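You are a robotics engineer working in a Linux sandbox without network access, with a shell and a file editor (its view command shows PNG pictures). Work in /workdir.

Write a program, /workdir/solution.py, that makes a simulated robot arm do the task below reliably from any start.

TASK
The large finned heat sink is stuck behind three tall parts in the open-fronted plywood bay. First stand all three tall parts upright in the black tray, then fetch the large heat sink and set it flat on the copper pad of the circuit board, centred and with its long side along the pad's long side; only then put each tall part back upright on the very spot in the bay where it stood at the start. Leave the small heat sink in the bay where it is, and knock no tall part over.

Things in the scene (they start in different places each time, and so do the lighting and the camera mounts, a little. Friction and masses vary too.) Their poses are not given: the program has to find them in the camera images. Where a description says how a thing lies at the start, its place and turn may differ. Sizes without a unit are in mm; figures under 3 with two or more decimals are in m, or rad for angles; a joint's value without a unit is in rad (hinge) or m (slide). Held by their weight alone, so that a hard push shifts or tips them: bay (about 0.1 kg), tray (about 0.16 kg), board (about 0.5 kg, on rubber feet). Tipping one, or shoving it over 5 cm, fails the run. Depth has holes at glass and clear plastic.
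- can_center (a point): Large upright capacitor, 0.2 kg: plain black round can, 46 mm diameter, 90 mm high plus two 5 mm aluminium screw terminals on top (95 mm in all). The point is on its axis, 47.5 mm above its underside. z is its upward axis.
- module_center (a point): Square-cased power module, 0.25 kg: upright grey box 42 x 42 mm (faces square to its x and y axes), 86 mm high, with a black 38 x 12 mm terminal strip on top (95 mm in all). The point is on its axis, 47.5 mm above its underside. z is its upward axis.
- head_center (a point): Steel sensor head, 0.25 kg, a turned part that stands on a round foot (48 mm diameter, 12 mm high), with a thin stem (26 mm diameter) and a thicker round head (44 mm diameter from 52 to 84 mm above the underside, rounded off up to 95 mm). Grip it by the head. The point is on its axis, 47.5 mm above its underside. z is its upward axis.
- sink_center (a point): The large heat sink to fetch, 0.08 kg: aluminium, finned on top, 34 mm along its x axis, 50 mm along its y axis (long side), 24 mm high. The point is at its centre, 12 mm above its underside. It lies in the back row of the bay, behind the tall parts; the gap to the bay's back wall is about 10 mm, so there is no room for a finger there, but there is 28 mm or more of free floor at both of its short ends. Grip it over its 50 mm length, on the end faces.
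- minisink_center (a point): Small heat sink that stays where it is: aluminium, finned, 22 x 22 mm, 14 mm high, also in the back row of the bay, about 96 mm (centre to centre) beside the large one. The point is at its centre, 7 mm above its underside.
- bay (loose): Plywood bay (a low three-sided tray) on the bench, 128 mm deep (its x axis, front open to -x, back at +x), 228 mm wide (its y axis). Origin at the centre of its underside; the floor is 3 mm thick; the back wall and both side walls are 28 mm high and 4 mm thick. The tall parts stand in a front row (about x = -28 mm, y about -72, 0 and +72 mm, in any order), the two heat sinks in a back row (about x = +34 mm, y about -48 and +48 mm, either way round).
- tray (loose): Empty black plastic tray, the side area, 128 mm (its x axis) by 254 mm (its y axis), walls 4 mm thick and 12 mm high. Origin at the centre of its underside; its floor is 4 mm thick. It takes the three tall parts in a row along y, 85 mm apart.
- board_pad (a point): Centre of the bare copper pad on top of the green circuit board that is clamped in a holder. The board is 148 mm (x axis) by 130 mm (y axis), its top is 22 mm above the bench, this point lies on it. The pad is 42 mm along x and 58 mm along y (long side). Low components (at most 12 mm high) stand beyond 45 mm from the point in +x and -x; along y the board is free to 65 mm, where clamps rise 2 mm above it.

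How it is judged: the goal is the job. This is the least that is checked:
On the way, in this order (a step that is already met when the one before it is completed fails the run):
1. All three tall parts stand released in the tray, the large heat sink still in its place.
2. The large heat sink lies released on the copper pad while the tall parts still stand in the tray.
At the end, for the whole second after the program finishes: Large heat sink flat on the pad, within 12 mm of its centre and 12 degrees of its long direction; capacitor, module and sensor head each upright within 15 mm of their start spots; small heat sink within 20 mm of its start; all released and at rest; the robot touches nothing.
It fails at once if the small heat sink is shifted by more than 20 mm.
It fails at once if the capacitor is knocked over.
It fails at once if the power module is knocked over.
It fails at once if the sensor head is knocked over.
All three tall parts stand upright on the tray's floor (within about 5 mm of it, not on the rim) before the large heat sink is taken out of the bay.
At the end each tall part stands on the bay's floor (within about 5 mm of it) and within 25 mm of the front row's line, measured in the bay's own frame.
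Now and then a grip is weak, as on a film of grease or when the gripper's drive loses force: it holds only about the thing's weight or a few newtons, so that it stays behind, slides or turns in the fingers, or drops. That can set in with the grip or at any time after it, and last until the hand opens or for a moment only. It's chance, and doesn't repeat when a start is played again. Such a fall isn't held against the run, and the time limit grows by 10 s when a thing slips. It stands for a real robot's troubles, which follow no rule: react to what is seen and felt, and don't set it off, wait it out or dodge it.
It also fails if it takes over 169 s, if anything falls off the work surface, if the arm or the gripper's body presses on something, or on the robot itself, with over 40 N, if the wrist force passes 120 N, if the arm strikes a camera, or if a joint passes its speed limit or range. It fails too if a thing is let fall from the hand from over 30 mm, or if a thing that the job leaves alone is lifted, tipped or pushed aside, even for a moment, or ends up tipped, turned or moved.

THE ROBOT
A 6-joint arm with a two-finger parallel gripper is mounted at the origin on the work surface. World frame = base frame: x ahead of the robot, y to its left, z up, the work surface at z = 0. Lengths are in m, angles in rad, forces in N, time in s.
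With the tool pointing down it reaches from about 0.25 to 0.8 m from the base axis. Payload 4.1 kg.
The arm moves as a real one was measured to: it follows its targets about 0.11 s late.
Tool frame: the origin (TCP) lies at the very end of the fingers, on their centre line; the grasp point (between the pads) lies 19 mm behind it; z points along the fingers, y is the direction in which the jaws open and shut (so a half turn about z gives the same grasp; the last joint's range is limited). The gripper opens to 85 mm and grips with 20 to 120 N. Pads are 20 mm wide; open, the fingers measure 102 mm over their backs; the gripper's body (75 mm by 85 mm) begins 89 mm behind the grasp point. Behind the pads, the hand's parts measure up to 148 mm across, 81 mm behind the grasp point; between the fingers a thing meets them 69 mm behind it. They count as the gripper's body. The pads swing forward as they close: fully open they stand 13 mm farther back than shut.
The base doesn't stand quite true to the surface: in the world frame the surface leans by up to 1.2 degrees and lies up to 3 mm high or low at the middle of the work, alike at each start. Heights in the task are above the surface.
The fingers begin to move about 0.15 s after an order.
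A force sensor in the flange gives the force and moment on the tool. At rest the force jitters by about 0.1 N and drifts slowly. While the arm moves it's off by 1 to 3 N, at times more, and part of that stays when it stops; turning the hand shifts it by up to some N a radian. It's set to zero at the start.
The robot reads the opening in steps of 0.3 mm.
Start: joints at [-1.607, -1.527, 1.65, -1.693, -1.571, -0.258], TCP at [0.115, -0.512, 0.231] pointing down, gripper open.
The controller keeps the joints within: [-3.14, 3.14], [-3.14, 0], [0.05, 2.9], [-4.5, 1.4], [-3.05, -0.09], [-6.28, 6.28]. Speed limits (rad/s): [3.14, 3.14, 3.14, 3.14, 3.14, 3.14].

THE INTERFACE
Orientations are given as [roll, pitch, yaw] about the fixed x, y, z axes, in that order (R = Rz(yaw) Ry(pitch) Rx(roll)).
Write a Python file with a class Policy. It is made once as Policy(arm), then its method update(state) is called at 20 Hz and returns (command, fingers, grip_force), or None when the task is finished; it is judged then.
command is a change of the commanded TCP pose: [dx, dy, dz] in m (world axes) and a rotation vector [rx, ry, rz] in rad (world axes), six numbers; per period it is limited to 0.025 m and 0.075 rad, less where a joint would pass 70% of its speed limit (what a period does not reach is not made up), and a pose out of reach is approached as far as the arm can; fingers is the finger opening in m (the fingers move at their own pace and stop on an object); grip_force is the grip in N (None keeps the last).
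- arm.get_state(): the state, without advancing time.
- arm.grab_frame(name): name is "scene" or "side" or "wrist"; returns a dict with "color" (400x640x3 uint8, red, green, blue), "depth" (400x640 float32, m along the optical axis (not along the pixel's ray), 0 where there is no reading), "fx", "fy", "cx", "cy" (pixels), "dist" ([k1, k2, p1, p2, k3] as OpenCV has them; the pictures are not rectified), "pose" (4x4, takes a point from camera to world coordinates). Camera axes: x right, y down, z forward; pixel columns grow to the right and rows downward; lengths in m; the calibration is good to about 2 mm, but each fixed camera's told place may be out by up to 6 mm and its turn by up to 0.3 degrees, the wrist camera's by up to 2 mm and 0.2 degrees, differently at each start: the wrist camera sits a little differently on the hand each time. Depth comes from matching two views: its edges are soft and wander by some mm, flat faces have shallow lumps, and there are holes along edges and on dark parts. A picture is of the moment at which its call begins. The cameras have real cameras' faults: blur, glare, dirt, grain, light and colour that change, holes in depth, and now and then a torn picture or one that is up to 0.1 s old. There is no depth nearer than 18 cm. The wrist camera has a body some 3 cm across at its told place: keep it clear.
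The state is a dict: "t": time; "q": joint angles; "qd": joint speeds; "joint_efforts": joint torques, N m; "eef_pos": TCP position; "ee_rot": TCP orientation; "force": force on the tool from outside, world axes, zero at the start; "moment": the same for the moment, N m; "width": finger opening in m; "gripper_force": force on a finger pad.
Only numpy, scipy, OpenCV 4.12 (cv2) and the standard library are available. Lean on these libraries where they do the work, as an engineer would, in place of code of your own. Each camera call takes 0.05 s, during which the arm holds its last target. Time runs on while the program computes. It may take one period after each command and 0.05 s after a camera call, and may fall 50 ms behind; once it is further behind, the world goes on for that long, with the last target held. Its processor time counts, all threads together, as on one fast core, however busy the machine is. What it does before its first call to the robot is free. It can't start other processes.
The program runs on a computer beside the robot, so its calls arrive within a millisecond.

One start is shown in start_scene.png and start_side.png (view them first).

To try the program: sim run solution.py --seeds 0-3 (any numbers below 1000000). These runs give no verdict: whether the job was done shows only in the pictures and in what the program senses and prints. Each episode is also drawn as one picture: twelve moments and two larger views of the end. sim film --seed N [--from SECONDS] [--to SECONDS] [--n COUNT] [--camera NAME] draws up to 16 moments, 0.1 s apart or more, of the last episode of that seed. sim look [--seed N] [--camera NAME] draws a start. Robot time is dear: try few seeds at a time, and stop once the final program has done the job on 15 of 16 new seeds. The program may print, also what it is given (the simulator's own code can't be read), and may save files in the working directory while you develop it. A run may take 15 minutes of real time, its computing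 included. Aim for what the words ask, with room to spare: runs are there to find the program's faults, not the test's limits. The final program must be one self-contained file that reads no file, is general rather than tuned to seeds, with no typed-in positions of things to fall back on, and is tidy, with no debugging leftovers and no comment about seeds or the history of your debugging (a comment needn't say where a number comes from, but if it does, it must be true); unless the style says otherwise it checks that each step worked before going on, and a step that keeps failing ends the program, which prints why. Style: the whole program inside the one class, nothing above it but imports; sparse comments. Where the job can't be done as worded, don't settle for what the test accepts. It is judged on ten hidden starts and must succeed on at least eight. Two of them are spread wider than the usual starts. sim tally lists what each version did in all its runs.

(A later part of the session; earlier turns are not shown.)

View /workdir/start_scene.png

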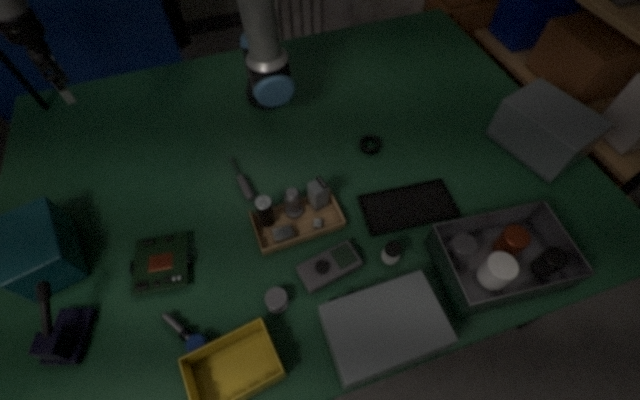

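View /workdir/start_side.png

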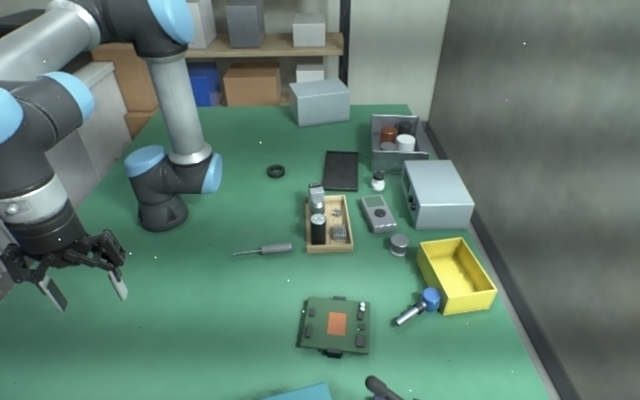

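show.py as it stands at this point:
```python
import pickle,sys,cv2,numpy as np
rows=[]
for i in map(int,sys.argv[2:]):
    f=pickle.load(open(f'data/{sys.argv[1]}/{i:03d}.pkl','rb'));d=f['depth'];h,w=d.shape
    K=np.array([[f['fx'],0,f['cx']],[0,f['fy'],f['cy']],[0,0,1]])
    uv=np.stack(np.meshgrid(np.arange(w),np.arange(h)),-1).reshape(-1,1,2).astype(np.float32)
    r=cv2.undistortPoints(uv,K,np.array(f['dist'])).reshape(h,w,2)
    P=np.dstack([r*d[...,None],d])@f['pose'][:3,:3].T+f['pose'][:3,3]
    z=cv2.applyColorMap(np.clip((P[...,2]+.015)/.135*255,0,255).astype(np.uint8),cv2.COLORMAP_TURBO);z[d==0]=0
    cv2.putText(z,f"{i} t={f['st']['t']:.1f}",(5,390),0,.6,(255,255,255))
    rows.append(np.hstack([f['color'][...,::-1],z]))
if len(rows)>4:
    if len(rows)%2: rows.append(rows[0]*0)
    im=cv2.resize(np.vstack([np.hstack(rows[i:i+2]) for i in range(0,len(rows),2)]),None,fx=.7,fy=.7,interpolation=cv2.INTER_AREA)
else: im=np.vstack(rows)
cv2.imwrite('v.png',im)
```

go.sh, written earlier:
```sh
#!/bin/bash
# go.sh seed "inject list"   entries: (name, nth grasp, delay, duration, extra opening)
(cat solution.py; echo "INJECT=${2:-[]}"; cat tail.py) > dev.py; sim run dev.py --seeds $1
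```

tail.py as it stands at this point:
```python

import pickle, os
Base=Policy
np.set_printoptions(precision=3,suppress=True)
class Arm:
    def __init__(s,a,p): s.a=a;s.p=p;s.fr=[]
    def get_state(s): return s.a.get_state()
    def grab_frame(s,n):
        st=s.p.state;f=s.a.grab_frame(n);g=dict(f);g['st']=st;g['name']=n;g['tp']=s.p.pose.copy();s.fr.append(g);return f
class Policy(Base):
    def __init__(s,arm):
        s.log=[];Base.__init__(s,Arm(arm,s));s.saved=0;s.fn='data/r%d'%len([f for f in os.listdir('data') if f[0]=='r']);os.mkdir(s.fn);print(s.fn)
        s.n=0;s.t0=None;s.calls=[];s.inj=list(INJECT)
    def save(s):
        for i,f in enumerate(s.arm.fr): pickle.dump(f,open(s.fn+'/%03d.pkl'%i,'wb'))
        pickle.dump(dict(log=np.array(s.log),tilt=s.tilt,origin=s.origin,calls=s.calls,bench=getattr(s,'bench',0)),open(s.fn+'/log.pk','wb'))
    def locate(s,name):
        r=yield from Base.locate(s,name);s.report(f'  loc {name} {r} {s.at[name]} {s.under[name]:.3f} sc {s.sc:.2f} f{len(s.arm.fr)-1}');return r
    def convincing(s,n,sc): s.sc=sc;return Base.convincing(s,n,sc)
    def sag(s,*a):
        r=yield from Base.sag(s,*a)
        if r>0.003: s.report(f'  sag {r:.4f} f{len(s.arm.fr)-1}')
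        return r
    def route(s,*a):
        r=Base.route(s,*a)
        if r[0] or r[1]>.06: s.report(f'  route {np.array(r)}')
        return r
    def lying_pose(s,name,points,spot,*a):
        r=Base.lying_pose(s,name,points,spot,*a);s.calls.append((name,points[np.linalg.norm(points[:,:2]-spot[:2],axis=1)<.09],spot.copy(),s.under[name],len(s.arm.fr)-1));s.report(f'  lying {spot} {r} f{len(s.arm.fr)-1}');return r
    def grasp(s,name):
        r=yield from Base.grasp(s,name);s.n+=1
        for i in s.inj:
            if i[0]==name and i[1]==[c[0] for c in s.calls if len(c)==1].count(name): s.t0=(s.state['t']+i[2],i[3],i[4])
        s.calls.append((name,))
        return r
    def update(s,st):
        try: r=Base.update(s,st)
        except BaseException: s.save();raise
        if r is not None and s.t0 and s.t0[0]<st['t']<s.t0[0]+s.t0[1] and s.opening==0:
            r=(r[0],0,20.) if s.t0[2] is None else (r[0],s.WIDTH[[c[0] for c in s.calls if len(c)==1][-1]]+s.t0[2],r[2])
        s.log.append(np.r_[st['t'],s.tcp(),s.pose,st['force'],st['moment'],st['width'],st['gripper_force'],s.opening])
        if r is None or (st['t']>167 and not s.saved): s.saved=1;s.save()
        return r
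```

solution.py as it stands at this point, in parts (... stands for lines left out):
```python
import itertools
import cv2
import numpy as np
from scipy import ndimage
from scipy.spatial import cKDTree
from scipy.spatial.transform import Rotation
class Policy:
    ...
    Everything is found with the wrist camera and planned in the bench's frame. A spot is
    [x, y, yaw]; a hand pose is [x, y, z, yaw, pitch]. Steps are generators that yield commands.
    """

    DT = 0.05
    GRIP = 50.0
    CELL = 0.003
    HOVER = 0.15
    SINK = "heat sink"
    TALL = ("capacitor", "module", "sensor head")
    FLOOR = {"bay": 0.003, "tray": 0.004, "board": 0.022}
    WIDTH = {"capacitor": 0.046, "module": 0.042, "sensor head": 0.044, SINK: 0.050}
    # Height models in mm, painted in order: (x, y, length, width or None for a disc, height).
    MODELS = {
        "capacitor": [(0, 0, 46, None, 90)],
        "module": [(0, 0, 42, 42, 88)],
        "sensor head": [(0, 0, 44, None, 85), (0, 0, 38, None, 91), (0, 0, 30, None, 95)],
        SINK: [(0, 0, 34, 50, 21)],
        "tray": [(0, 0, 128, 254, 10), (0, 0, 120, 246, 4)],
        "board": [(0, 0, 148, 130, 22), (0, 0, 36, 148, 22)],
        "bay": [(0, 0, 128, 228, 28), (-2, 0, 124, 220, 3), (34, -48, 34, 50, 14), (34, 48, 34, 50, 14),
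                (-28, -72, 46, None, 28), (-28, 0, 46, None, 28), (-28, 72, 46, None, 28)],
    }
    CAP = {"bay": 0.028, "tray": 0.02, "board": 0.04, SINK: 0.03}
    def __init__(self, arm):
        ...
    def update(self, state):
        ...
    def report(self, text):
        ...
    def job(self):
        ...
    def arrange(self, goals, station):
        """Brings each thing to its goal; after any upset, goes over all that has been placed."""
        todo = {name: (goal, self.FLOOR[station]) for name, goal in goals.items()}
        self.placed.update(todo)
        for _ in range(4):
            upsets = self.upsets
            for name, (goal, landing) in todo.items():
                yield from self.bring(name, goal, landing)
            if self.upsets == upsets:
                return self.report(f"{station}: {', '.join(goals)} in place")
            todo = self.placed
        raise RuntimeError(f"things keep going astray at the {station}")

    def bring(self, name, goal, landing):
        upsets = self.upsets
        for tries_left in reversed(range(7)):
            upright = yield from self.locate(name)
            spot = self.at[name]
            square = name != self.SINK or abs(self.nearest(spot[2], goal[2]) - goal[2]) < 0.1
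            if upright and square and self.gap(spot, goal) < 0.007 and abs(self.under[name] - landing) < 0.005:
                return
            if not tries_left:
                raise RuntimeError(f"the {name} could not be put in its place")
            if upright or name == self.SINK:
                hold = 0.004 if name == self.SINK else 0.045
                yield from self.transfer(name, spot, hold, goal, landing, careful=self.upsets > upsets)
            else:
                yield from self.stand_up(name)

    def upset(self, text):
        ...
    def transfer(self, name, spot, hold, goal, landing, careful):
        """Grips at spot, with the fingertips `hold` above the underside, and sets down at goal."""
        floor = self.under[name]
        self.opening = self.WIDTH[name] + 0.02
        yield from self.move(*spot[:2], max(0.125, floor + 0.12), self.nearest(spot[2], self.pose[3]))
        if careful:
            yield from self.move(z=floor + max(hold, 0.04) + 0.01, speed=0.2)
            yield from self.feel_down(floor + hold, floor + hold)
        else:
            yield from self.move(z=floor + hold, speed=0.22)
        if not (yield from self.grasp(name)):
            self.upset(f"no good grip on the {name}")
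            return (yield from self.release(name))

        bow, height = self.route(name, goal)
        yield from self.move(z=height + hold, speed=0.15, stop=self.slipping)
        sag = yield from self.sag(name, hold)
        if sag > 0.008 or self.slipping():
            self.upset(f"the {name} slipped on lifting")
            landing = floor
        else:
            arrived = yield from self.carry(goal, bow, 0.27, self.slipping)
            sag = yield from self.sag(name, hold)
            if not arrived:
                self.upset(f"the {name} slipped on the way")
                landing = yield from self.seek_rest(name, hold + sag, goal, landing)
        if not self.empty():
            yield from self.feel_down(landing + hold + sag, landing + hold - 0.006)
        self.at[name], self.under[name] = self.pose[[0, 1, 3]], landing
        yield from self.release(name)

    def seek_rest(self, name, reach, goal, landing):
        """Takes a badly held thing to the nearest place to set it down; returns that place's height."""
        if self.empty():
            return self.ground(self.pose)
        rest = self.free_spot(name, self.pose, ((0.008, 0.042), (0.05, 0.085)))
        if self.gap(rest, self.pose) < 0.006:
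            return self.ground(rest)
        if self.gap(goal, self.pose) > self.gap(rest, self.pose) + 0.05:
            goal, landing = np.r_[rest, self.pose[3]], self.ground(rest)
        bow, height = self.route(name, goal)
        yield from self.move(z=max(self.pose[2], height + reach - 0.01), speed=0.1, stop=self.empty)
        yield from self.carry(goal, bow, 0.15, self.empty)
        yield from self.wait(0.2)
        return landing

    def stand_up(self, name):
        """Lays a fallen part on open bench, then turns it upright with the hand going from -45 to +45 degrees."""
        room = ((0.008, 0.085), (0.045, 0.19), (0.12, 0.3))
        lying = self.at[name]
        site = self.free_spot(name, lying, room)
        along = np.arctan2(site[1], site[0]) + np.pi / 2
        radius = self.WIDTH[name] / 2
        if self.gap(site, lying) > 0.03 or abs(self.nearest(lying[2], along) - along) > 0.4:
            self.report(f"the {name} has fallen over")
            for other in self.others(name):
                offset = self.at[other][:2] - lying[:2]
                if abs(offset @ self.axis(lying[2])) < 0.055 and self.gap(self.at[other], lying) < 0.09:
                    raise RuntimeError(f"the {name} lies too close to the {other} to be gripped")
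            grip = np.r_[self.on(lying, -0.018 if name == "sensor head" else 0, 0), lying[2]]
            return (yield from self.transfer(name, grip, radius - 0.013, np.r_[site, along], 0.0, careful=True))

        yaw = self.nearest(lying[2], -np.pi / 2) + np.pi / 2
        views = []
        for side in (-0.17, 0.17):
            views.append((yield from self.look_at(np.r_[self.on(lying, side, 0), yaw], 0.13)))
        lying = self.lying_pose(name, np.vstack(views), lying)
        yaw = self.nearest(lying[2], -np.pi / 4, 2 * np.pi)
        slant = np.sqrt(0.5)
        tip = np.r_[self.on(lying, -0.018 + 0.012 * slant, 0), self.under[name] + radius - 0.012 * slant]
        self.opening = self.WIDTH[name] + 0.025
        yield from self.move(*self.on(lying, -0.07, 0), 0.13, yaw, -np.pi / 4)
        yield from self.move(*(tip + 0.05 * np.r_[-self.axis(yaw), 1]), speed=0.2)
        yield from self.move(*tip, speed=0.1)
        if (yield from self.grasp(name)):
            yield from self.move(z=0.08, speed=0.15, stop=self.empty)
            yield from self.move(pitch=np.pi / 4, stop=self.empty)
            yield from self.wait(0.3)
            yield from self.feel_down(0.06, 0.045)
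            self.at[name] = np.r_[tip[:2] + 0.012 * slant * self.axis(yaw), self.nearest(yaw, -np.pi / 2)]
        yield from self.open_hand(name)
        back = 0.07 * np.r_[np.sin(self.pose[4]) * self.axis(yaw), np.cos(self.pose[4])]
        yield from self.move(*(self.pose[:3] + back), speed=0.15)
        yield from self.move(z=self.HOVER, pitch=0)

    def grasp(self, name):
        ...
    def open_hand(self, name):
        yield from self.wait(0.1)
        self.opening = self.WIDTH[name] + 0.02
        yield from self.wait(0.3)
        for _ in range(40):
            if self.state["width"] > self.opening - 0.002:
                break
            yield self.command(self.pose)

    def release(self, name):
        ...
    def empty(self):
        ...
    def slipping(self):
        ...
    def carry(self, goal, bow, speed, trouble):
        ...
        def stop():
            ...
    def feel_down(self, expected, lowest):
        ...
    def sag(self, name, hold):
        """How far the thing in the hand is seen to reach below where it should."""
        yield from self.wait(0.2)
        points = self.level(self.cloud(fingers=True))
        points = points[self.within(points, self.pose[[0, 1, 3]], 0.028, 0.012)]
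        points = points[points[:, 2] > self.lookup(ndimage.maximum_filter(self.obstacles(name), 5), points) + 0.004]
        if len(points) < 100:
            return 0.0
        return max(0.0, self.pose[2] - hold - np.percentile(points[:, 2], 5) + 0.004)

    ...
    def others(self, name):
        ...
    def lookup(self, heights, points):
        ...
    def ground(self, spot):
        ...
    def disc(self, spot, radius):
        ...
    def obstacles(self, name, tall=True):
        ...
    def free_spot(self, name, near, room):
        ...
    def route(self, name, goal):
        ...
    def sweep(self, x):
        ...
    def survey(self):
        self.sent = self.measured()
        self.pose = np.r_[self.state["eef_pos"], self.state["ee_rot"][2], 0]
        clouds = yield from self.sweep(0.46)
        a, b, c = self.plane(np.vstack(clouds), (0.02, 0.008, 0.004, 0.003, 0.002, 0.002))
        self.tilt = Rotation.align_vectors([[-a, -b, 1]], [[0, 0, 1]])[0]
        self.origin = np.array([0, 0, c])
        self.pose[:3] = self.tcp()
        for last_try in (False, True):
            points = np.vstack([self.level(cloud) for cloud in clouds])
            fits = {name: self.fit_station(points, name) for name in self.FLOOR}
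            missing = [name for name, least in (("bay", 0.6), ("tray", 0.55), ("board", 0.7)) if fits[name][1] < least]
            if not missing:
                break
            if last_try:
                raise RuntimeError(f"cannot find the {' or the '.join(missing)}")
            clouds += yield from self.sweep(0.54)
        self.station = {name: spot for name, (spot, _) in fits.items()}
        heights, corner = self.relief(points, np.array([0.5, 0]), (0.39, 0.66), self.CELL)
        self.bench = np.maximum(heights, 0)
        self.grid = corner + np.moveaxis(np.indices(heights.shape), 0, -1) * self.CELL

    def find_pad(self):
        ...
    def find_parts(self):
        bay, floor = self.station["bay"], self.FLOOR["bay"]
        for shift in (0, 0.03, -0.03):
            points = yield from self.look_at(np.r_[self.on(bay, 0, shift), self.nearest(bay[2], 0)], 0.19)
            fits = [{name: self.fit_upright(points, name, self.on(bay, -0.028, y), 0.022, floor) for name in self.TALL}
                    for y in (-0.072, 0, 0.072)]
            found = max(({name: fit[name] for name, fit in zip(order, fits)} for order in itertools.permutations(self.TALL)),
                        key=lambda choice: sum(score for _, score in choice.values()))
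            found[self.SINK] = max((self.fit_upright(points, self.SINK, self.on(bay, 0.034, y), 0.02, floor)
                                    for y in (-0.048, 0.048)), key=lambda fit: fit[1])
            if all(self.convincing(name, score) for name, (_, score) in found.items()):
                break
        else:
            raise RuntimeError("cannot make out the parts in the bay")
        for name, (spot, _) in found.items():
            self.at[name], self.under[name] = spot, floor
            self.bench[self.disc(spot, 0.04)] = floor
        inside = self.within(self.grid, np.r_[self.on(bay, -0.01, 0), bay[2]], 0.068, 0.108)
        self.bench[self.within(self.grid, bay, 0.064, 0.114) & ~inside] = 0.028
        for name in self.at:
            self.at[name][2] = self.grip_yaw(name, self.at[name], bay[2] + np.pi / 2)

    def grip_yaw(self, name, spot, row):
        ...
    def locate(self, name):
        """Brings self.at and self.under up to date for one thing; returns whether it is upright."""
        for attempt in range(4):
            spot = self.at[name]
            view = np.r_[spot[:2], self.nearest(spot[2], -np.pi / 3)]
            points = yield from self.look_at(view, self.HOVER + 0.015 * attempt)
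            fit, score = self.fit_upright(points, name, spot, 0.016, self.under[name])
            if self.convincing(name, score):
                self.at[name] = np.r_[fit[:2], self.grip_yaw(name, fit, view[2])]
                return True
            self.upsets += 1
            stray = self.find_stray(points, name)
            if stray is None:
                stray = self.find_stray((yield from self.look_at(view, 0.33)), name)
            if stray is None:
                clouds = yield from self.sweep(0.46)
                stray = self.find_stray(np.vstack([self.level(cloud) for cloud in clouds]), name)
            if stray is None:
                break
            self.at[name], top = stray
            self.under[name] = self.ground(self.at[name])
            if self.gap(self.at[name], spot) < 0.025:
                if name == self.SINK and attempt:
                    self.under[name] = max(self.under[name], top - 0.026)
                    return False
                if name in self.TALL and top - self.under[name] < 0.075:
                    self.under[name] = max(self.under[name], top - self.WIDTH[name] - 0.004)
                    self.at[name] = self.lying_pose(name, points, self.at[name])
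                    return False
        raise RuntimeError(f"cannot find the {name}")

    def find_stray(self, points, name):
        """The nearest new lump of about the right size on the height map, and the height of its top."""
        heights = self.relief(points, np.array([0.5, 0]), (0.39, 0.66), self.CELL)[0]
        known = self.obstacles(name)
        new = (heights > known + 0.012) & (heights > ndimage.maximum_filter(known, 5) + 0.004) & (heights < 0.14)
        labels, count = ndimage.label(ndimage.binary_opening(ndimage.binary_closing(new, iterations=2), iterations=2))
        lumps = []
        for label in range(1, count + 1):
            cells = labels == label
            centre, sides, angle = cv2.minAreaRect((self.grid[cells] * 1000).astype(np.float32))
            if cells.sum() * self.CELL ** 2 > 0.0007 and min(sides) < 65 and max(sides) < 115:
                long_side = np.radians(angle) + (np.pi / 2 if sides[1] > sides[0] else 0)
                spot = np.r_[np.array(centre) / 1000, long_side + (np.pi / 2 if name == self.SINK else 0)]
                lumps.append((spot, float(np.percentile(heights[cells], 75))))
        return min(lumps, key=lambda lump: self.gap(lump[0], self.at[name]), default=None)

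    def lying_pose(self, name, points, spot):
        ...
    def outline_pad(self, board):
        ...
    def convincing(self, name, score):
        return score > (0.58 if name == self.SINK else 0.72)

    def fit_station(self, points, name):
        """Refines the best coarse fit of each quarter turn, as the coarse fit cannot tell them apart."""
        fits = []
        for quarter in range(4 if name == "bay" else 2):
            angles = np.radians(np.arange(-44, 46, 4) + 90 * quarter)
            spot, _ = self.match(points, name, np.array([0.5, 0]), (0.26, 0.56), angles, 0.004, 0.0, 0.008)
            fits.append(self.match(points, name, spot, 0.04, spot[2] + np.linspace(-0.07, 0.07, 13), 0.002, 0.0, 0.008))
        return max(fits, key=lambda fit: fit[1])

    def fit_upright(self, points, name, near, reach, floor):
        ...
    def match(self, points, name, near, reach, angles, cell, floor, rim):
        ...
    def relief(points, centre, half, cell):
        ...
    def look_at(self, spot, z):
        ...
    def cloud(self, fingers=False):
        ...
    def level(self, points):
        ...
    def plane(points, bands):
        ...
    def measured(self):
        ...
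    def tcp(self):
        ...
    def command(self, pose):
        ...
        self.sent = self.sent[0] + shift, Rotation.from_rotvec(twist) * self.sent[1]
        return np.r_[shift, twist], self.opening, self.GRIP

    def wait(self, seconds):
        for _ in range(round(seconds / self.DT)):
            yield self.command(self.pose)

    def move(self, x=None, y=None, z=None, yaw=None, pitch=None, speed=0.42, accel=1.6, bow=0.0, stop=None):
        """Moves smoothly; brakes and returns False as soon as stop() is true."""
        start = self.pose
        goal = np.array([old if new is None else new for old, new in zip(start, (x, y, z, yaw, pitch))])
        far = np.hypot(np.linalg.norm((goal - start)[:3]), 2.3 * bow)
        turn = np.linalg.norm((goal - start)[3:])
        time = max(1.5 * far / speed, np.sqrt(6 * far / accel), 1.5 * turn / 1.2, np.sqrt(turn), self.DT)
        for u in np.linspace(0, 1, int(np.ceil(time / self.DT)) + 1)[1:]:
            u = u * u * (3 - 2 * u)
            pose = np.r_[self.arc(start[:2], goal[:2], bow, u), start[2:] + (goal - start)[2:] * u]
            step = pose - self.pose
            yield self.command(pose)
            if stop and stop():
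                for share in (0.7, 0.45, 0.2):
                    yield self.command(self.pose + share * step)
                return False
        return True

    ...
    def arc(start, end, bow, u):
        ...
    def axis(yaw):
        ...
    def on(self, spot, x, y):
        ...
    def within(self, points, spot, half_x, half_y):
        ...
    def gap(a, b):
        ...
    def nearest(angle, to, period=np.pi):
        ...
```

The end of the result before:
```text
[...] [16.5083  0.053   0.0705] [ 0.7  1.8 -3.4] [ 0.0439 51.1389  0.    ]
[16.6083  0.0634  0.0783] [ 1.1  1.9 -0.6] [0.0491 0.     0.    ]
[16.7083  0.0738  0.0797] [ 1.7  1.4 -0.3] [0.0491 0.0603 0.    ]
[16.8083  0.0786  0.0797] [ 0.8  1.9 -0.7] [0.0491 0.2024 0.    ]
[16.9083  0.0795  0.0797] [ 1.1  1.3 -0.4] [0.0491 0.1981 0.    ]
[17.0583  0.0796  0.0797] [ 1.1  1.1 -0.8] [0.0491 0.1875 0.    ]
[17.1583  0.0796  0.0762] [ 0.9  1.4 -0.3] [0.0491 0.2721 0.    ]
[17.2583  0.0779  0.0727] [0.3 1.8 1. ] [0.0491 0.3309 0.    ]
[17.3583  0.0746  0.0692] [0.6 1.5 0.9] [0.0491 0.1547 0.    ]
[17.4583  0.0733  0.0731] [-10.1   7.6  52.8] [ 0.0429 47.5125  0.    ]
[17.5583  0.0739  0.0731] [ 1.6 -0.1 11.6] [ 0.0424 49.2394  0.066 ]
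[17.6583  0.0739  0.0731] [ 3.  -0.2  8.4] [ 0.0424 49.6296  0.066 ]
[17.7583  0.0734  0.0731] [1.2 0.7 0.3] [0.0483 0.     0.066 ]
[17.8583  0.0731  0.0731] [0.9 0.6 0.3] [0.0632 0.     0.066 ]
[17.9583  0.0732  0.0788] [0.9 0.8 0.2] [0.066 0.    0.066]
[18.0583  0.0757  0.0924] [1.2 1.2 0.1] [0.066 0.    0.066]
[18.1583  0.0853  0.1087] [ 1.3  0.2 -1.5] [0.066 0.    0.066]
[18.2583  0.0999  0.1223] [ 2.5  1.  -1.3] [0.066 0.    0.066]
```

```bash
cd /workdir; python3 show.py r13 8 10; python3 - <<'E'
import pickle,numpy as np,sys
sys.path.insert(0,'.')
from solution import *
lg=pickle.load(open('data/r13/log.pk','rb'))
class A:
    def grab_frame(s,n): return s.f
a=A();p=Policy(a);p.tilt=lg['tilt'];p.origin=lg['origin']
for i in (8,10):
    a.f=pickle.load(open(f'data/r13/{i:03d}.pkl','rb'));P=p.level(p.cloud(True));tp=a.f['tp'];P=P[p.within(P,tp[[0,1,3]],.028,.012)]
    print(tp,np.histogram(P[:,2],np.arange(-.005,.115,.005))[0])
E
```

View /workdir/v.png

```text
[ 0.49342453 -0.15208355  0.07969421 -1.63809299  0.        ] [   0  347   49   50   44   44   51   54   59   64   65   80   80   79
   89   87  102  106  126 2664  546    0    0]
[ 0.49242453 -0.15108355  0.1        -1.65354521  0.        ] [  0 584   1   0   0   0   0   0   0   0   0   0   1  45  70  72  83  82
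  82  88  95 100 118]
```

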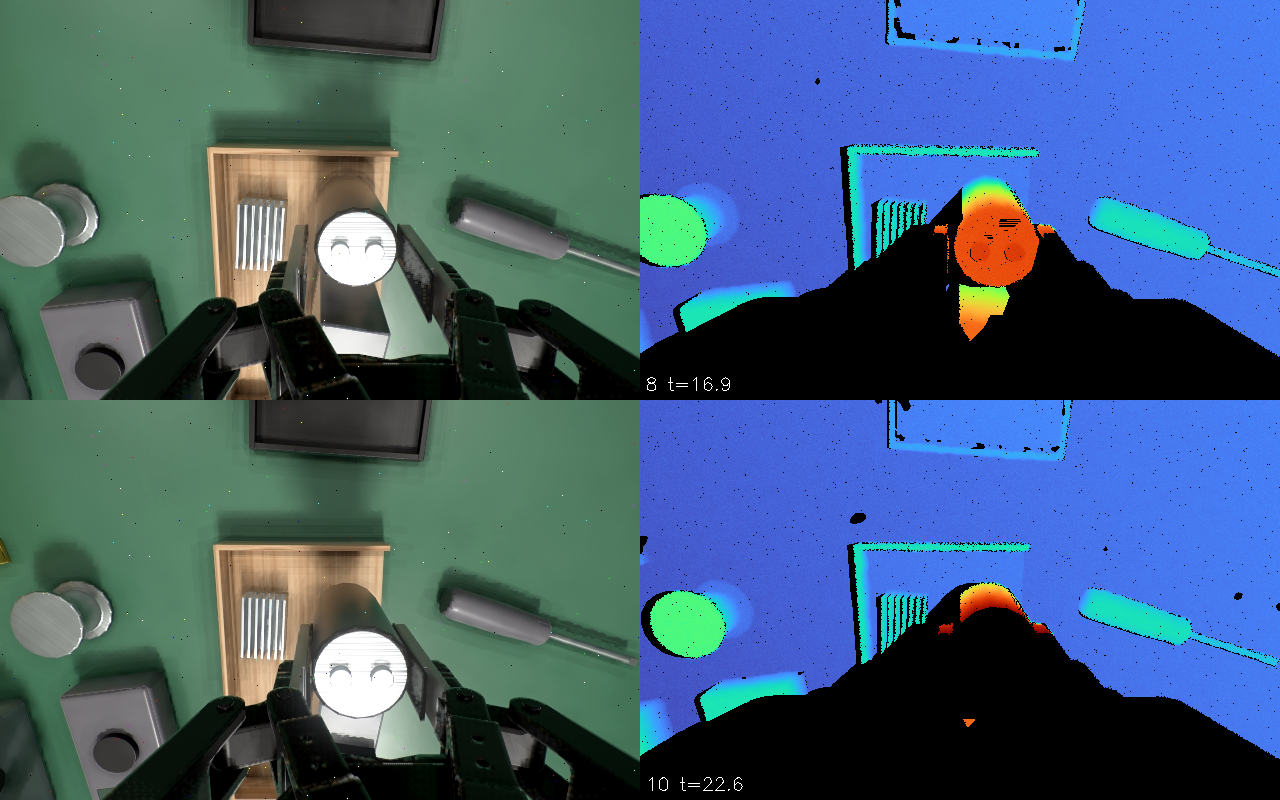

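```bash
cd /workdir; sed -i 's/np.percentile(points\[:, 2\], 5) + 0.004/np.sort(points[:, 2])[30] + 0.004/' solution.py; sed -i 's/r=(r\[0\],0,20.)/r=(r[0],0.01,20.)/' tail.py
./go.sh 14 '[("module",0,1.7,3,None),("sensor head",0,1.6,0.06,0.0),("capacitor",0,1.5,0.11,0.0),("heat sink",0,1.6,3,None)]'; ./go.sh 15 '[("module",1,1.6,0.3,0.003)]'
```

```text
seed 14: ran (99.51 s, 2.01 s of it while the program computed)
  peaks (forces smoothed over 0.04 s; joint_speed as a share of its limit): {'wrist_N': 19.86, 'joint_speed': 0.63}
  printed:
    data/r14
      14.9 s    loc capacitor True [ 0.476 -0.213 -1.42 ] 0.003 sc 0.97 f7
      18.8 s    sag 0.0046 f9
      18.8 s  the capacitor slipped on the way
      22.2 s    loc capacitor True [ 0.489 -0.018 -1.477] 0.004 sc 0.97 f10
      30.5 s    loc capacitor True [ 0.497  0.101 -1.513] 0.004 sc 0.97 f13
      32.2 s    loc module True [ 0.488 -0.286 -1.222] 0.003 sc 0.96 f14
      40.5 s    loc module True [ 0.502  0.018 -1.553] 0.004 sc 0.96 f17
      42.2 s    loc sensor head True [ 0.494 -0.356 -1.496] 0.003 sc 0.97 f18
      46.3 s  the sensor head slipped on the way
      50.8 s    loc sensor head True [ 0.507 -0.064 -1.512] 0.004 sc 0.97 f21
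      52.0 s    loc capacitor True [ 0.497  0.101 -1.513] 0.004 sc 0.98 f22
      52.9 s    loc module True [ 0.502  0.018 -1.501] 0.004 sc 0.96 f23
      53.9 s    loc sensor head True [ 0.507 -0.064 -1.512] 0.004 sc 0.97 f24
      53.9 s  tray: capacitor, module, sensor head in place
      56.4 s    loc heat sink True [ 0.554 -0.328  0.209] 0.003 sc 0.83 f25
      58.6 s    route [0.19  0.055]
      67.4 s    loc heat sink True [ 0.497  0.287 -0.297] 0.022 sc 0.83 f28
      67.4 s  board: heat sink in place
      69.3 s    loc sensor head True [ 0.507 -0.065 -1.513] 0.004 sc 0.97 f29
      77.7 s    loc sensor head True [ 0.492 -0.355 -1.496] 0.003 sc 0.97 f32
      79.4 s    loc module True [ 0.502  0.018 -1.571] 0.004 sc 0.97 f33
      87.9 s    loc module True [ 0.487 -0.286 -1.169] 0.003 sc 0.96 f36
      89.6 s    loc capacitor True [ 0.497  0.101 -1.513] 0.004 sc 0.97 f37
      98.2 s    loc capacitor True [ 0.475 -0.215 -1.399] 0.003 sc 0.97 f40
      98.2 s  bay: sensor head, module, capacitor in place
      98.2 s  done
seed 14 drawn, picture: /workdir/pics/film_24_14.png
1 run
seed 15: ran (128.86 s, 2.16 s of it while the program computed)
  peaks (forces smoothed over 0.04 s; joint_speed as a share of its limit): {'wrist_N': 45.93, 'joint_speed': 0.69}
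  printed:
    data/r15
      16.5 s    loc sensor head True [ 0.422  0.181 -1.645] 0.003 sc 0.98 f7
      24.9 s    loc sensor head True [ 0.44  -0.127 -1.617] 0.004 sc 0.97 f10
      26.7 s    loc capacitor True [ 0.43   0.256 -1.747] 0.003 sc 0.97 f11
      35.0 s    loc capacitor True [ 0.444 -0.044 -1.617] 0.004 sc 0.97 f14
      36.7 s    loc module True [ 0.445  0.326 -1.815] 0.003 sc 0.97 f15
      45.0 s    loc module True [ 0.448  0.039 -1.571] 0.004 sc 0.96 f18
      45.0 s  tray: sensor head, capacitor, module in place
      47.1 s    loc heat sink True [ 0.482  0.198 -0.192] 0.003 sc 0.78 f19
      49.3 s    route [0.14 0.06]
      57.6 s    loc heat sink True [ 0.451 -0.331  0.244] 0.022 sc 0.81 f22
      57.6 s  board: heat sink in place
      60.3 s    loc module True [ 0.448  0.04  -1.623] 0.004 sc 0.97 f23
      64.3 s    sag 0.0492 f25
      64.3 s  the module slipped on the way
      67.0 s    lying [0.464 0.307 1.31 ] [0.464 0.307 1.31 ] f27
      67.0 s    loc module False [0.464 0.307 1.31 ] 0.002 sc 0.00 f27
      67.0 s  the module has fallen over
      76.7 s    lying [0.321 0.32  2.356] [0.321 0.32  2.356] f30
      76.7 s    loc module False [0.321 0.32  2.356] 0.000 sc 0.00 f30
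      80.7 s    lying [0.321 0.32  2.356] [0.321 0.32  5.498] f32
      93.0 s    loc module True [ 0.322  0.321 -0.768] 0.000 sc 0.96 f33
     101.9 s    loc module True [ 0.445  0.327 -1.85 ] 0.003 sc 0.96 f36
     103.6 s    loc capacitor True [ 0.444 -0.044 -1.617] 0.004 sc 0.98 f37
     112.1 s    loc capacitor True [ 0.429  0.258 -1.794] 0.003 sc 0.98 f40
     113.8 s    loc sensor head True [ 0.44  -0.127 -1.617] 0.004 sc 0.97 f41
     122.3 s    loc sensor head True [ 0.421  0.183 -1.688] 0.003 sc 0.97 f44
     122.7 s    loc sensor head True [ 0.421  0.183 -1.688] 0.003 sc 0.97 f45
     123.6 s    loc capacitor True [ 0.429  0.258 -1.794] 0.003 sc 0.98 f46
     124.5 s    loc module True [ 0.445  0.327 -1.815] 0.003 sc 0.96 f47
     127.5 s    loc heat sink True [ 0.451 -0.33   0.244] 0.022 sc 0.80 f48
     127.5 s  bay: module, capacitor, sensor head in place
     127.5 s  done
seed 15 drawn, picture: /workdir/pics/film_25_15.png
1 run
```

```bash
cd /workdir; python3 - <<'E'
import pickle,numpy as np
np.set_printoptions(precision=4,suppress=True,linewidth=200)
L=pickle.load(open('data/r15/log.pk','rb'))['log']
F=np.linalg.norm(L[:,9:12],axis=1)
for r in L[F>22]: print(r[[0,3,6,7,8]],r[9:12].round(1),r[15:])
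L=pickle.load(open('data/r14/log.pk','rb'))['log']
for r in L[(L[:,0]>34)&(L[:,0]<39)][::10]: print(r[[0,3,6]],r[9:12].round(1),r[15:])
E
python3 show.py r15 25 26 27 30 31 32 33 36
```

View /workdir/v.png

View /workdir/pics/film_25_15.png

```text
[38.1583  0.048   0.048  -1.8151  0.    ] [-0.6 -5.1 25.4] [ 0.0414 20.3488  0.    ]
[55.6583  0.0268  0.0268  0.2397  0.    ] [-8.7  5.  19.9] [ 0.0468 53.1757  0.    ]
[61.7083  0.049   0.049  -1.6232  0.    ] [ 1.8  1.2 23.9] [ 0.0414 19.9295  0.    ]
[70.0083  0.0112  0.01   -1.8314  0.    ] [ 7.2 -4.2 21.1] [ 0.0563 10.0775  0.    ]
[70.0583  0.0122  0.01   -1.8314  0.    ] [ 9.  -3.7 29.5] [ 0.0488 14.1832  0.    ]
[70.1083  0.0132  0.01   -1.8314  0.    ] [11.3 -5.8 47.5] [ 0.0416 31.2991  0.    ]
[70.1583  0.0136  0.01   -1.8314  0.    ] [-0.7 -2.4 43.4] [ 0.0401 61.2714  0.    ]
[70.2083  0.0136  0.01   -1.8314  0.    ] [-0.5 -2.5 42.5] [ 0.0401 61.0846  0.    ]
[70.2583  0.0136  0.01   -1.8314  0.    ] [-0.6 -2.5 42.3] [ 0.0401 61.0665  0.    ]
[70.3083  0.0136  0.01   -1.8314  0.    ] [-0.6 -2.5 42.4] [ 0.0401 61.0642  0.    ]
[70.3583  0.0136  0.01   -1.8314  0.    ] [-0.5 -2.2 42.4] [ 0.0401 61.0627  0.    ]
[70.4083  0.0136  0.01   -1.8314  0.    ] [-0.6 -2.6 42.4] [ 0.0401 61.0621  0.    ]
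[70.4583  0.0136  0.01   -1.8314  0.    ] [-0.8 -2.4 42.2] [ 0.0401 61.061   0.    ]
[70.5083  0.0136  0.0112 -1.8314  0.    ] [-0.8 -2.3 42.2] [ 0.0401 61.0612  0.    ]
[70.5583  0.0136  0.0146 -1.8314  0.    ] [ 0.2 -1.8 39.5] [ 0.0401 60.6845  0.    ]
[70.6083  0.0138  0.0197 -1.8314  0.    ] [ 2.8  0.3 24.8] [ 0.0398 58.8647  0.    ]
[95.2083  0.0448  0.0447 -0.7679  0.    ] [-3.1  1.5 27.1] [ 0.0414 19.9704  0.    ]
[34.0083  0.0484  0.048 ] [ 0.2 -0.   4.3] [ 0.0401 52.4348  0.    ]
[34.5083  0.0832  0.0988] [-0.1  0.4 -1. ] [ 0.0401 51.7693  0.    ]
[35.0583  0.0997  0.1   ] [ 0.1 -0.9 -2.2] [ 0.0401 51.7806  0.    ]
[35.5583  0.0998  0.1   ] [-0.2 -0.6 -2.2] [ 0.0401 51.7907  0.    ]
[36.0583  0.0999  0.1   ] [-0.6  0.7 -1.9] [ 0.0401 51.8089  0.    ]
[36.5583  0.0999  0.1   ] [-0.4  1.  -2. ] [ 0.0401 51.8176  0.    ]
[37.1083  0.098   0.093 ] [ 0.  -0.7 -2.6] [ 0.0401 51.8199  0.    ]
[37.6083  0.0808  0.0755] [-0.7 -0.1 -2.7] [ 0.0401 51.8201  0.    ]
[38.1083  0.0633  0.058 ] [ 0.1  0.2 -1.4] [ 0.0401 51.8204  0.    ]
[38.6083  0.0507  0.0492] [-0.   0.5 -1.2] [ 0.0401 51.8153  0.    ]
```

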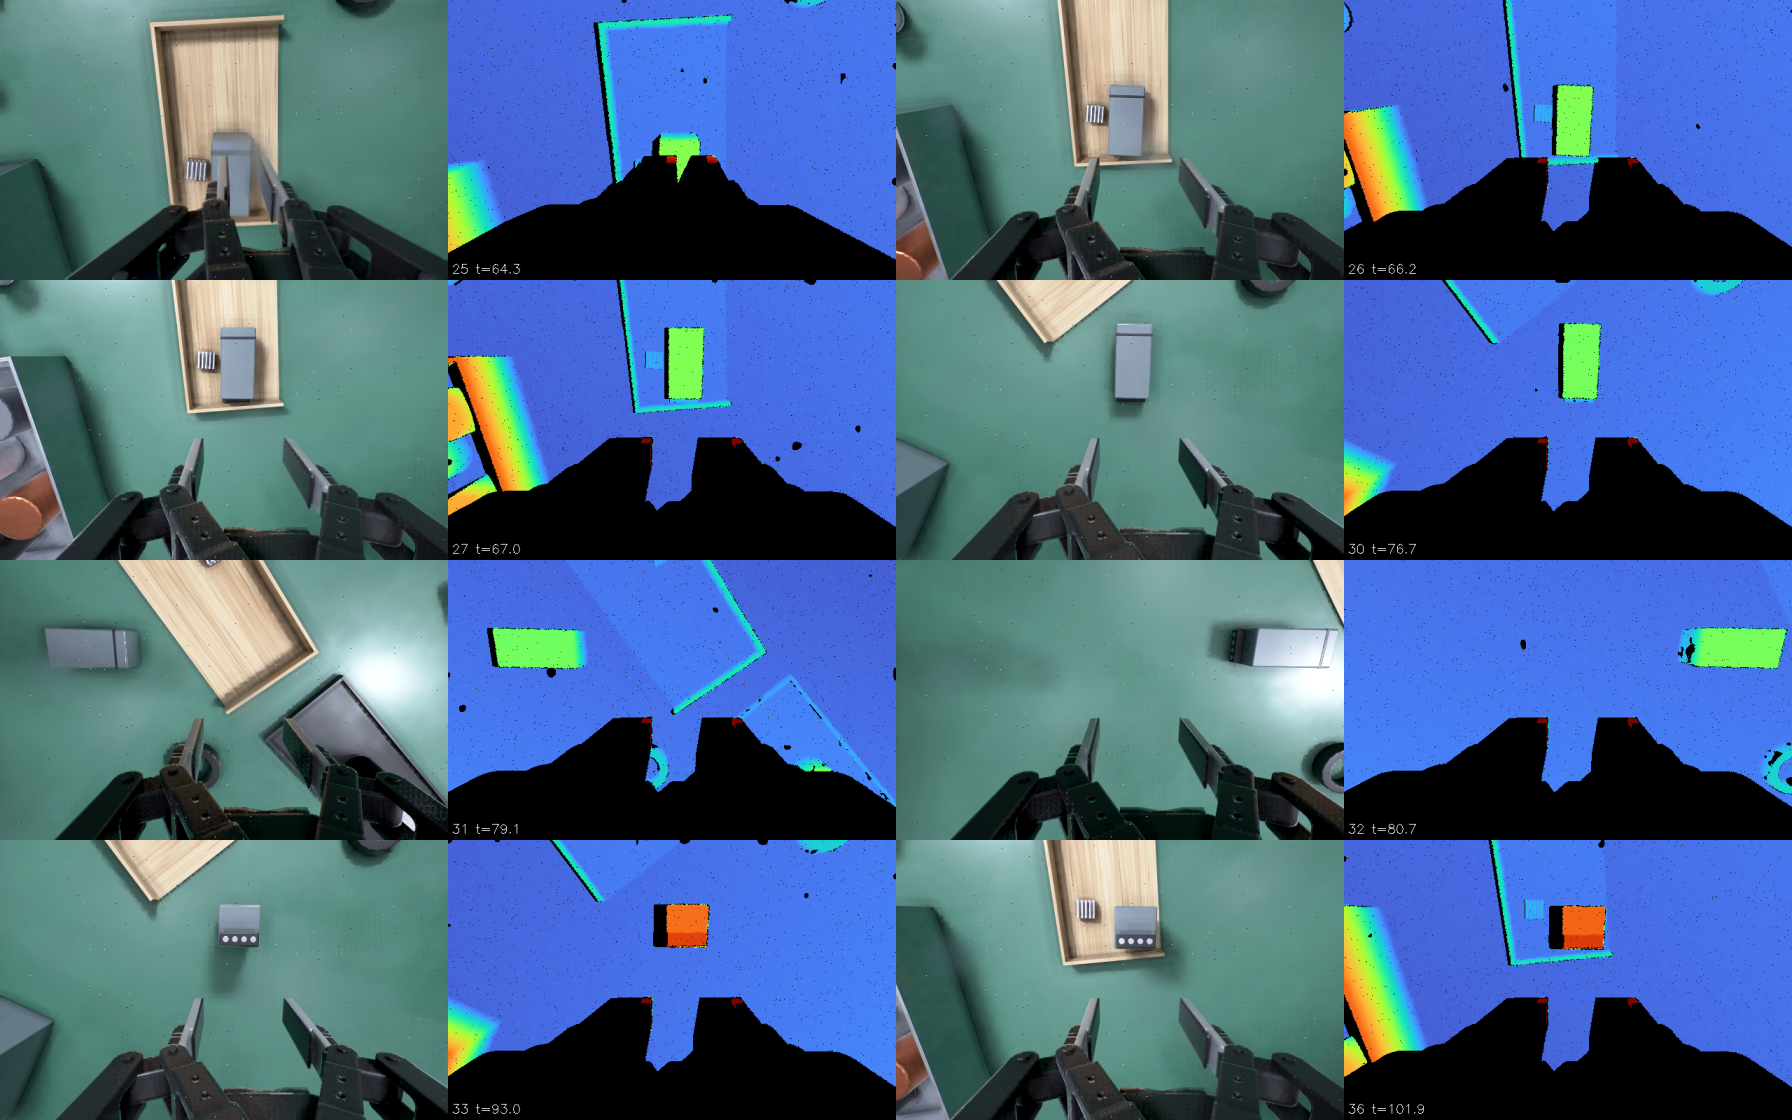

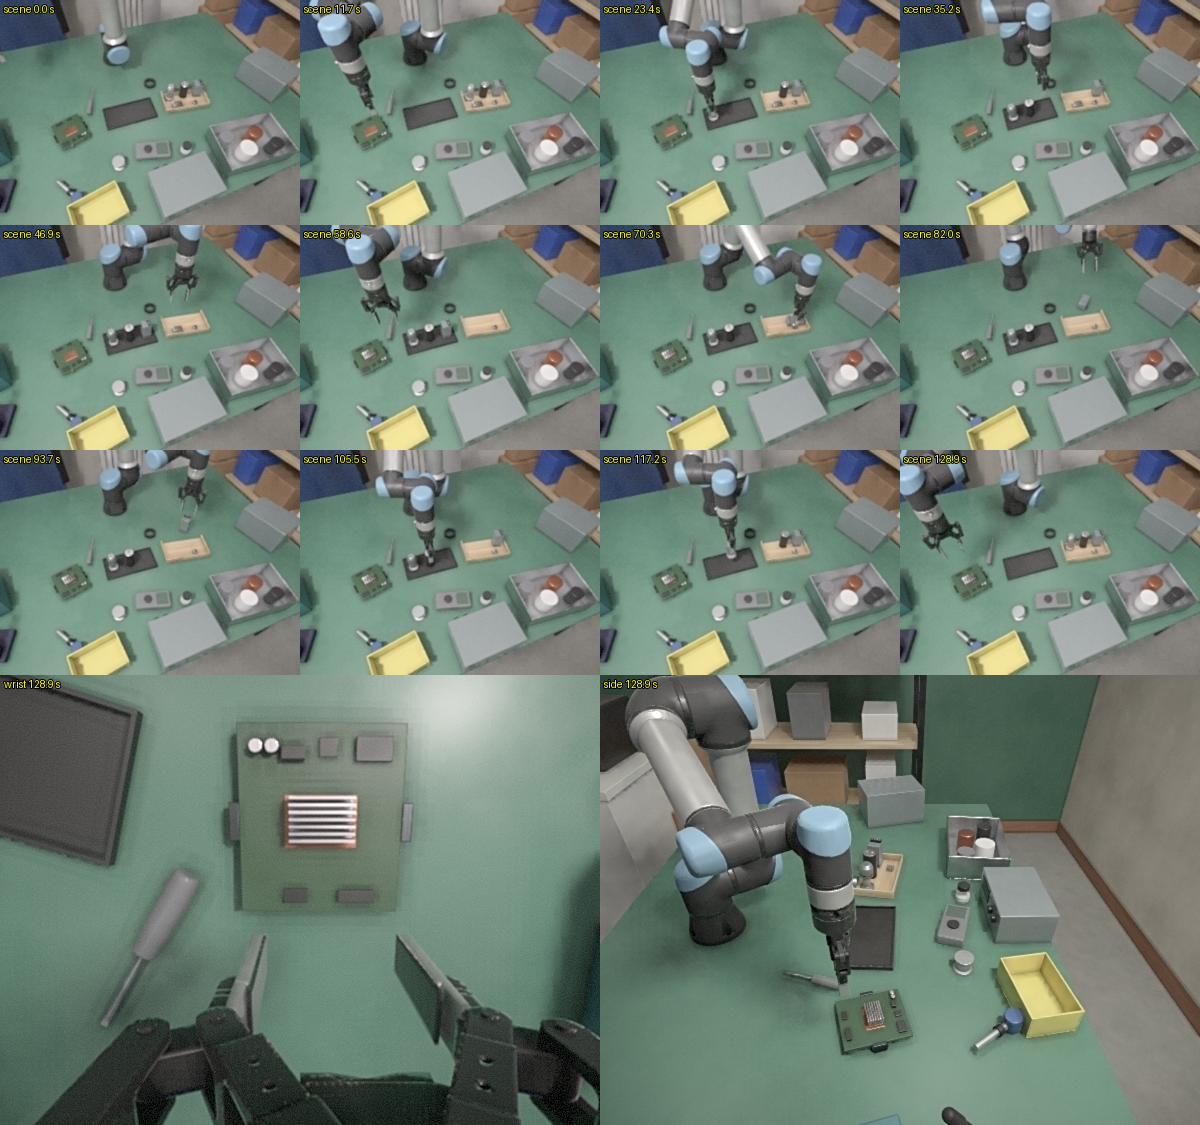

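```bash
cd /workdir; python3 - <<'E'
s=open('solution.py').read()
def rep(a,b):
    global s
    assert s.count(a)==1,a
    s=s.replace(a,b)
def sub(a,b,new):
    global s
    i=s.index(a);j=s.index(b,i);s=s[:i]+new+s[j:]
rep('''        yield from self.move(z=height + hold, speed=0.15, stop=self.slipping)''','''        lifted = yield from self.move(z=height + hold, speed=0.15, stop=self.slipping)''')
rep("if sag > 0.008 or self.slipping():","if not lifted or sag > 0.008 or self.slipping():")
rep('''        yield from self.carry(goal, bow, 0.15, self.empty)
        yield from self.wait(0.2)
        return landing''','''        arrived = yield from self.carry(goal, bow, 0.15, self.empty)
        yield from self.wait(0.2)
        return landing if arrived else self.ground(self.pose)''')
rep('''                return self.report(f"{station}: {', '.join(goals)} in place")
''','''                offsets = [f"{name} ({1000 * self.gap(self.at[name], goals[name]):.0f} mm off)" for name in goals]
                self.report(f"{station}: {', '.join(offsets)}")
                return
''')
rep('''            else:
                yield from self.stand_up(name)
''','''            else:
                yield from self.right(name)
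''')
sub("    def stand_up","    def grasp",'''    def right(self, name):
        """Stands a fallen part up if there is room for that, and otherwise takes it to where there is."""
        lying, radius = self.at[name], self.WIDTH[name] / 2
        site = self.free_spot(name, lying, ((0.008, 0.085), (0.045, 0.19), (0.12, 0.3)))
        along = np.arctan2(site[1], site[0]) + np.pi / 2
        if self.gap(site, lying) < 0.03 and abs(self.nearest(lying[2], along) - along) < 0.4:
            self.report(f"standing the {name} up")
            yield from self.stand_up(name)
            return
        self.report(f"taking the fallen {name} to open bench")
        grip = np.r_[self.on(lying, -0.018 if name == "sensor head" else 0, 0), lying[2]]
        for other in self.others(name):
            if self.within(self.at[other], grip, 0.045, 0.09):
                raise RuntimeError(f"the {name} lies too close to the {other} to be gripped")
        beside = self.bench[self.within(self.grid, grip, 0.014, radius + 0.022)].max() - self.under[name]
        hold = np.clip(beside, radius - 0.013, radius - 0.005)
        yield from self.transfer(name, grip, hold, np.r_[site, along], 0.0, careful=True)

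    def stand_up(self, name):
        """Grips a lying part with the hand pitched by -45 degrees and sets it down at +45 degrees."""
        lying = self.at[name]
        yaw = self.nearest(lying[2] + np.pi / 2, 0)
        views = []
        for side in (-0.17, 0.17):
            views.append((yield from self.look_at(np.r_[self.on(lying, side, 0), yaw], 0.13)))
        lying = self.lying_pose(name, np.vstack(views), lying)
        yaw = self.nearest(lying[2], -np.pi / 4, 2 * np.pi)
        overlap = 0.0085
        tip = np.r_[self.on(lying, overlap - 0.018, 0), self.under[name] + self.WIDTH[name] / 2 - overlap]
        self.opening = self.WIDTH[name] + 0.025
        yield from self.move(*self.on(lying, -0.07, 0), 0.13, yaw, -np.pi / 4)
        yield from self.move(*(tip + 0.05 * np.r_[-self.axis(yaw), 1]), speed=0.2)
        yield from self.settle()
        yield from self.move(*tip, speed=0.1)
        if (yield from self.grasp(name)):
            yield from self.move(z=0.08, speed=0.15, stop=self.empty)
            yield from self.move(pitch=np.pi / 4, stop=self.empty)
            yield from self.wait(0.3)
            if not self.empty():
                yield from self.feel_down(0.06, 0.045)
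            self.at[name] = np.r_[tip[:2] + overlap * self.axis(yaw), self.nearest(yaw, -np.pi / 2)]
        yield from self.open_hand(name)
        back = 0.07 * np.r_[np.sin(self.pose[4]) * self.axis(yaw), np.cos(self.pose[4])]
        yield from self.move(*(self.pose[:3] + back), speed=0.15)
        yield from self.move(z=self.HOVER, pitch=0)

''')
rep('''            return (yield from self.release(name))
''','''            yield from self.release(name)
            return
''')
rep("if name in self.TALL and top - self.under[name] < 0.075:","if name in self.TALL and (top - self.under[name] < 0.075 or attempt > 1):")
sub('''        yield from self.wait(0.3)
        point, turn = self.measured()''',"    def cloud",'''        yield from self.settle()
        return self.level(self.cloud())

''')
rep('''            yield from self.wait(0.3)
            clouds.append''','''            yield from self.settle()
            clouds.append''')
rep('''    def move(self''','''    def settle(self):
        """Waits for the arm to arrive, and makes up any part of a move that the controller dropped."""
        yield from self.wait(0.3)
        point, turn = self.measured()
        if np.linalg.norm(point - self.sent[0]) > 0.002 or (turn * self.sent[1].inv()).magnitude() > 0.015:
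            self.sent = point, turn
            yield from self.wait(0.5)

    def move(self''')
rep('''            missing = [name for name, least in (("bay", 0.6), ("tray", 0.55), ("board", 0.7)) if fits[name][1] < least]''','''            missing = [name for name, (_, score) in fits.items() if not self.convincing(name, score)]''')
rep('''        return score > (0.58 if name == self.SINK else 0.72)''','''        return score > {"bay": 0.6, "tray": 0.55, self.SINK: 0.58}.get(name, 0.72)''')
rep('''            found = max(({name: fit[name] for name, fit in zip(order, fits)} for order in itertools.permutations(self.TALL)),
                        key=lambda choice: sum(score for _, score in choice.values()))
''','''            rows = [{name: fit[name] for name, fit in zip(order, fits)} for order in itertools.permutations(self.TALL)]
            found = max(rows, key=lambda row: sum(score for _, score in row.values()))
''')
rep('''            fits.append(self.match(points, name, spot, 0.04, spot[2] + np.linspace(-0.07, 0.07, 13), 0.002, 0.0, 0.008))''','''            angles = spot[2] + np.linspace(-0.07, 0.07, 13)
            fits.append(self.match(points, name, spot, 0.04, angles, 0.002, 0.0, 0.008))''')
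rep('''    CAP = {''','''    # Heights above these count as equal when fitting.
    CAP = {''')
rep('''    HOVER = 0.15
''','''    MAP = np.array([0.5, 0.0]), (0.39, 0.66)
    HOVER = 0.15
''')
s=s.replace("np.array([0.5, 0]), (0.39, 0.66), self.CELL","*self.MAP, self.CELL").replace("np.array([0.5, 0]), (0.26, 0.56)","self.MAP[0], (0.26, 0.56)")
open('solution.py','w').write(s)
E
awk 'length>120' solution.py; wc -l solution.py; ./go.sh 16 '[("sensor head",1,2.1,0.3,0.003),("heat sink",0,0.15,0.06,0.0)]';  ./go.sh 17 '[("capacitor",0,1.9,0.3,0.003)]'
```

```text
647 solution.py
seed 16: ran (117.36 s, 2.06 s of it while the program computed)
  peaks (forces smoothed over 0.04 s; joint_speed as a share of its limit): {'wrist_N': 20.7, 'joint_speed': 0.54}
  printed:
    data/r16
      15.6 s    loc capacitor True [ 0.369 -0.287 -1.648] 0.003 sc 0.98 f7
      24.0 s    loc capacitor True [ 0.43   0.037 -1.571] 0.004 sc 0.98 f10
      25.8 s    loc module True [ 0.365 -0.358 -1.466] 0.003 sc 0.97 f11
      34.2 s    loc module True [ 0.43  -0.046 -1.518] 0.004 sc 0.96 f14
      36.0 s    loc sensor head True [ 0.355 -0.428 -1.737] 0.003 sc 0.96 f15
      44.3 s    loc sensor head True [ 0.43  -0.129 -1.571] 0.004 sc 0.97 f18
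      44.3 s  tray: capacitor (0 mm off), module (0 mm off), sensor head (0 mm off)
      46.4 s    loc heat sink True [ 0.428 -0.316 -0.157] 0.003 sc 0.82 f19
      48.6 s    route [-0.14   0.087]
      49.3 s  the heat sink slipped on lifting
      53.4 s    loc heat sink True [ 0.428 -0.317 -0.14 ] 0.003 sc 0.80 f21
      57.0 s    route [-0.14   0.087]
      66.9 s    loc heat sink True [ 0.565  0.375 -0.262] 0.022 sc 0.82 f24
      69.0 s    loc capacitor True [ 0.43   0.037 -1.571] 0.004 sc 0.98 f25
      69.9 s    loc module True [ 0.43  -0.046 -1.571] 0.004 sc 0.96 f26
      70.9 s    loc sensor head True [ 0.43  -0.129 -1.571] 0.004 sc 0.97 f27
      72.9 s    loc heat sink True [ 0.566  0.375 -0.244] 0.022 sc 0.83 f28
      72.9 s  board: heat sink (1 mm off)
      75.0 s    loc sensor head True [ 0.43  -0.129 -1.571] 0.004 sc 0.97 f29
      79.5 s  the sensor head slipped on the way
      81.9 s    loc sensor head True [ 0.351 -0.419 -1.737] 0.002 sc 0.97 f32
      89.8 s    loc sensor head True [ 0.352 -0.427 -1.737] 0.003 sc 0.97 f35
      91.6 s    loc module True [ 0.431 -0.046 -1.553] 0.004 sc 0.96 f36
     100.2 s    loc module True [ 0.363 -0.359 -1.379] 0.003 sc 0.96 f39
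     102.0 s    loc capacitor True [ 0.43   0.037 -1.571] 0.004 sc 0.98 f40
     110.6 s    loc capacitor True [ 0.367 -0.289 -1.622] 0.003 sc 0.98 f43
     111.0 s    loc capacitor True [ 0.367 -0.289 -1.622] 0.003 sc 0.98 f44
     111.9 s    loc module True [ 0.363 -0.359 -1.396] 0.003 sc 0.96 f45
     112.9 s    loc sensor head True [ 0.352 -0.427 -1.74 ] 0.003 sc 0.97 f46
     116.0 s    loc heat sink True [ 0.566  0.375 -0.244] 0.022 sc 0.84 f47
     116.0 s  bay: sensor head (1 mm off), module (0 mm off), capacitor (0 mm off)
     116.0 s  done
seed 16 drawn, picture: /workdir/pics/film_26_16.png
1 run
seed 17: ran (99.22 s, 2.12 s of it while the program computed)
  peaks (forces smoothed over 0.04 s; joint_speed as a share of its limit): {'wrist_N': 14.39, 'joint_speed': 0.59}
  printed:
    data/r17
      16.4 s    loc capacitor True [ 0.461  0.189 -1.605] 0.003 sc 0.97 f7
      20.7 s    sag 0.0425 f9
      20.7 s  the capacitor slipped on the way
      22.6 s    loc capacitor True [ 0.47  -0.069 -1.546] 0.003 sc 0.97 f10
      30.7 s    loc capacitor True [ 0.483 -0.129 -1.536] 0.004 sc 0.97 f13
      32.4 s    loc module True [ 0.462  0.256 -1.798] 0.003 sc 0.96 f14
      40.8 s    loc module True [ 0.48  -0.046 -1.571] 0.004 sc 0.97 f17
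      42.5 s    loc sensor head True [ 0.464  0.332 -1.615] 0.003 sc 0.97 f18
      50.8 s    loc sensor head True [ 0.477  0.037 -1.536] 0.004 sc 0.96 f21
      52.0 s    loc capacitor True [ 0.483 -0.129 -1.536] 0.004 sc 0.97 f22
      52.9 s    loc module True [ 0.48  -0.046 -1.553] 0.004 sc 0.96 f23
      53.9 s    loc sensor head True [ 0.477  0.037 -1.536] 0.004 sc 0.97 f24
      53.9 s  tray: capacitor (0 mm off), module (0 mm off), sensor head (0 mm off)
      56.2 s    loc heat sink True [0.521 0.206 0.   ] 0.003 sc 0.82 f25
      58.3 s    route [-0.19   0.055]
      66.7 s    loc heat sink True [ 0.433 -0.318  0.07 ] 0.022 sc 0.82 f28
      66.7 s  board: heat sink (0 mm off)
      69.1 s    loc sensor head True [ 0.477  0.037 -1.536] 0.004 sc 0.97 f29
      77.5 s    loc sensor head True [ 0.466  0.332 -1.615] 0.003 sc 0.96 f32
      79.2 s    loc module True [ 0.48  -0.046 -1.571] 0.004 sc 0.97 f33
      87.6 s    loc module True [ 0.463  0.257 -1.815] 0.003 sc 0.96 f36
      89.4 s    loc capacitor True [ 0.483 -0.129 -1.536] 0.004 sc 0.97 f37
      97.9 s    loc capacitor True [ 0.461  0.191 -1.606] 0.003 sc 0.97 f40
      97.9 s  bay: sensor head (0 mm off), module (0 mm off), capacitor (1 mm off)
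      97.9 s  done
seed 17 drawn, picture: /workdir/pics/film_27_17.png
1 run
```

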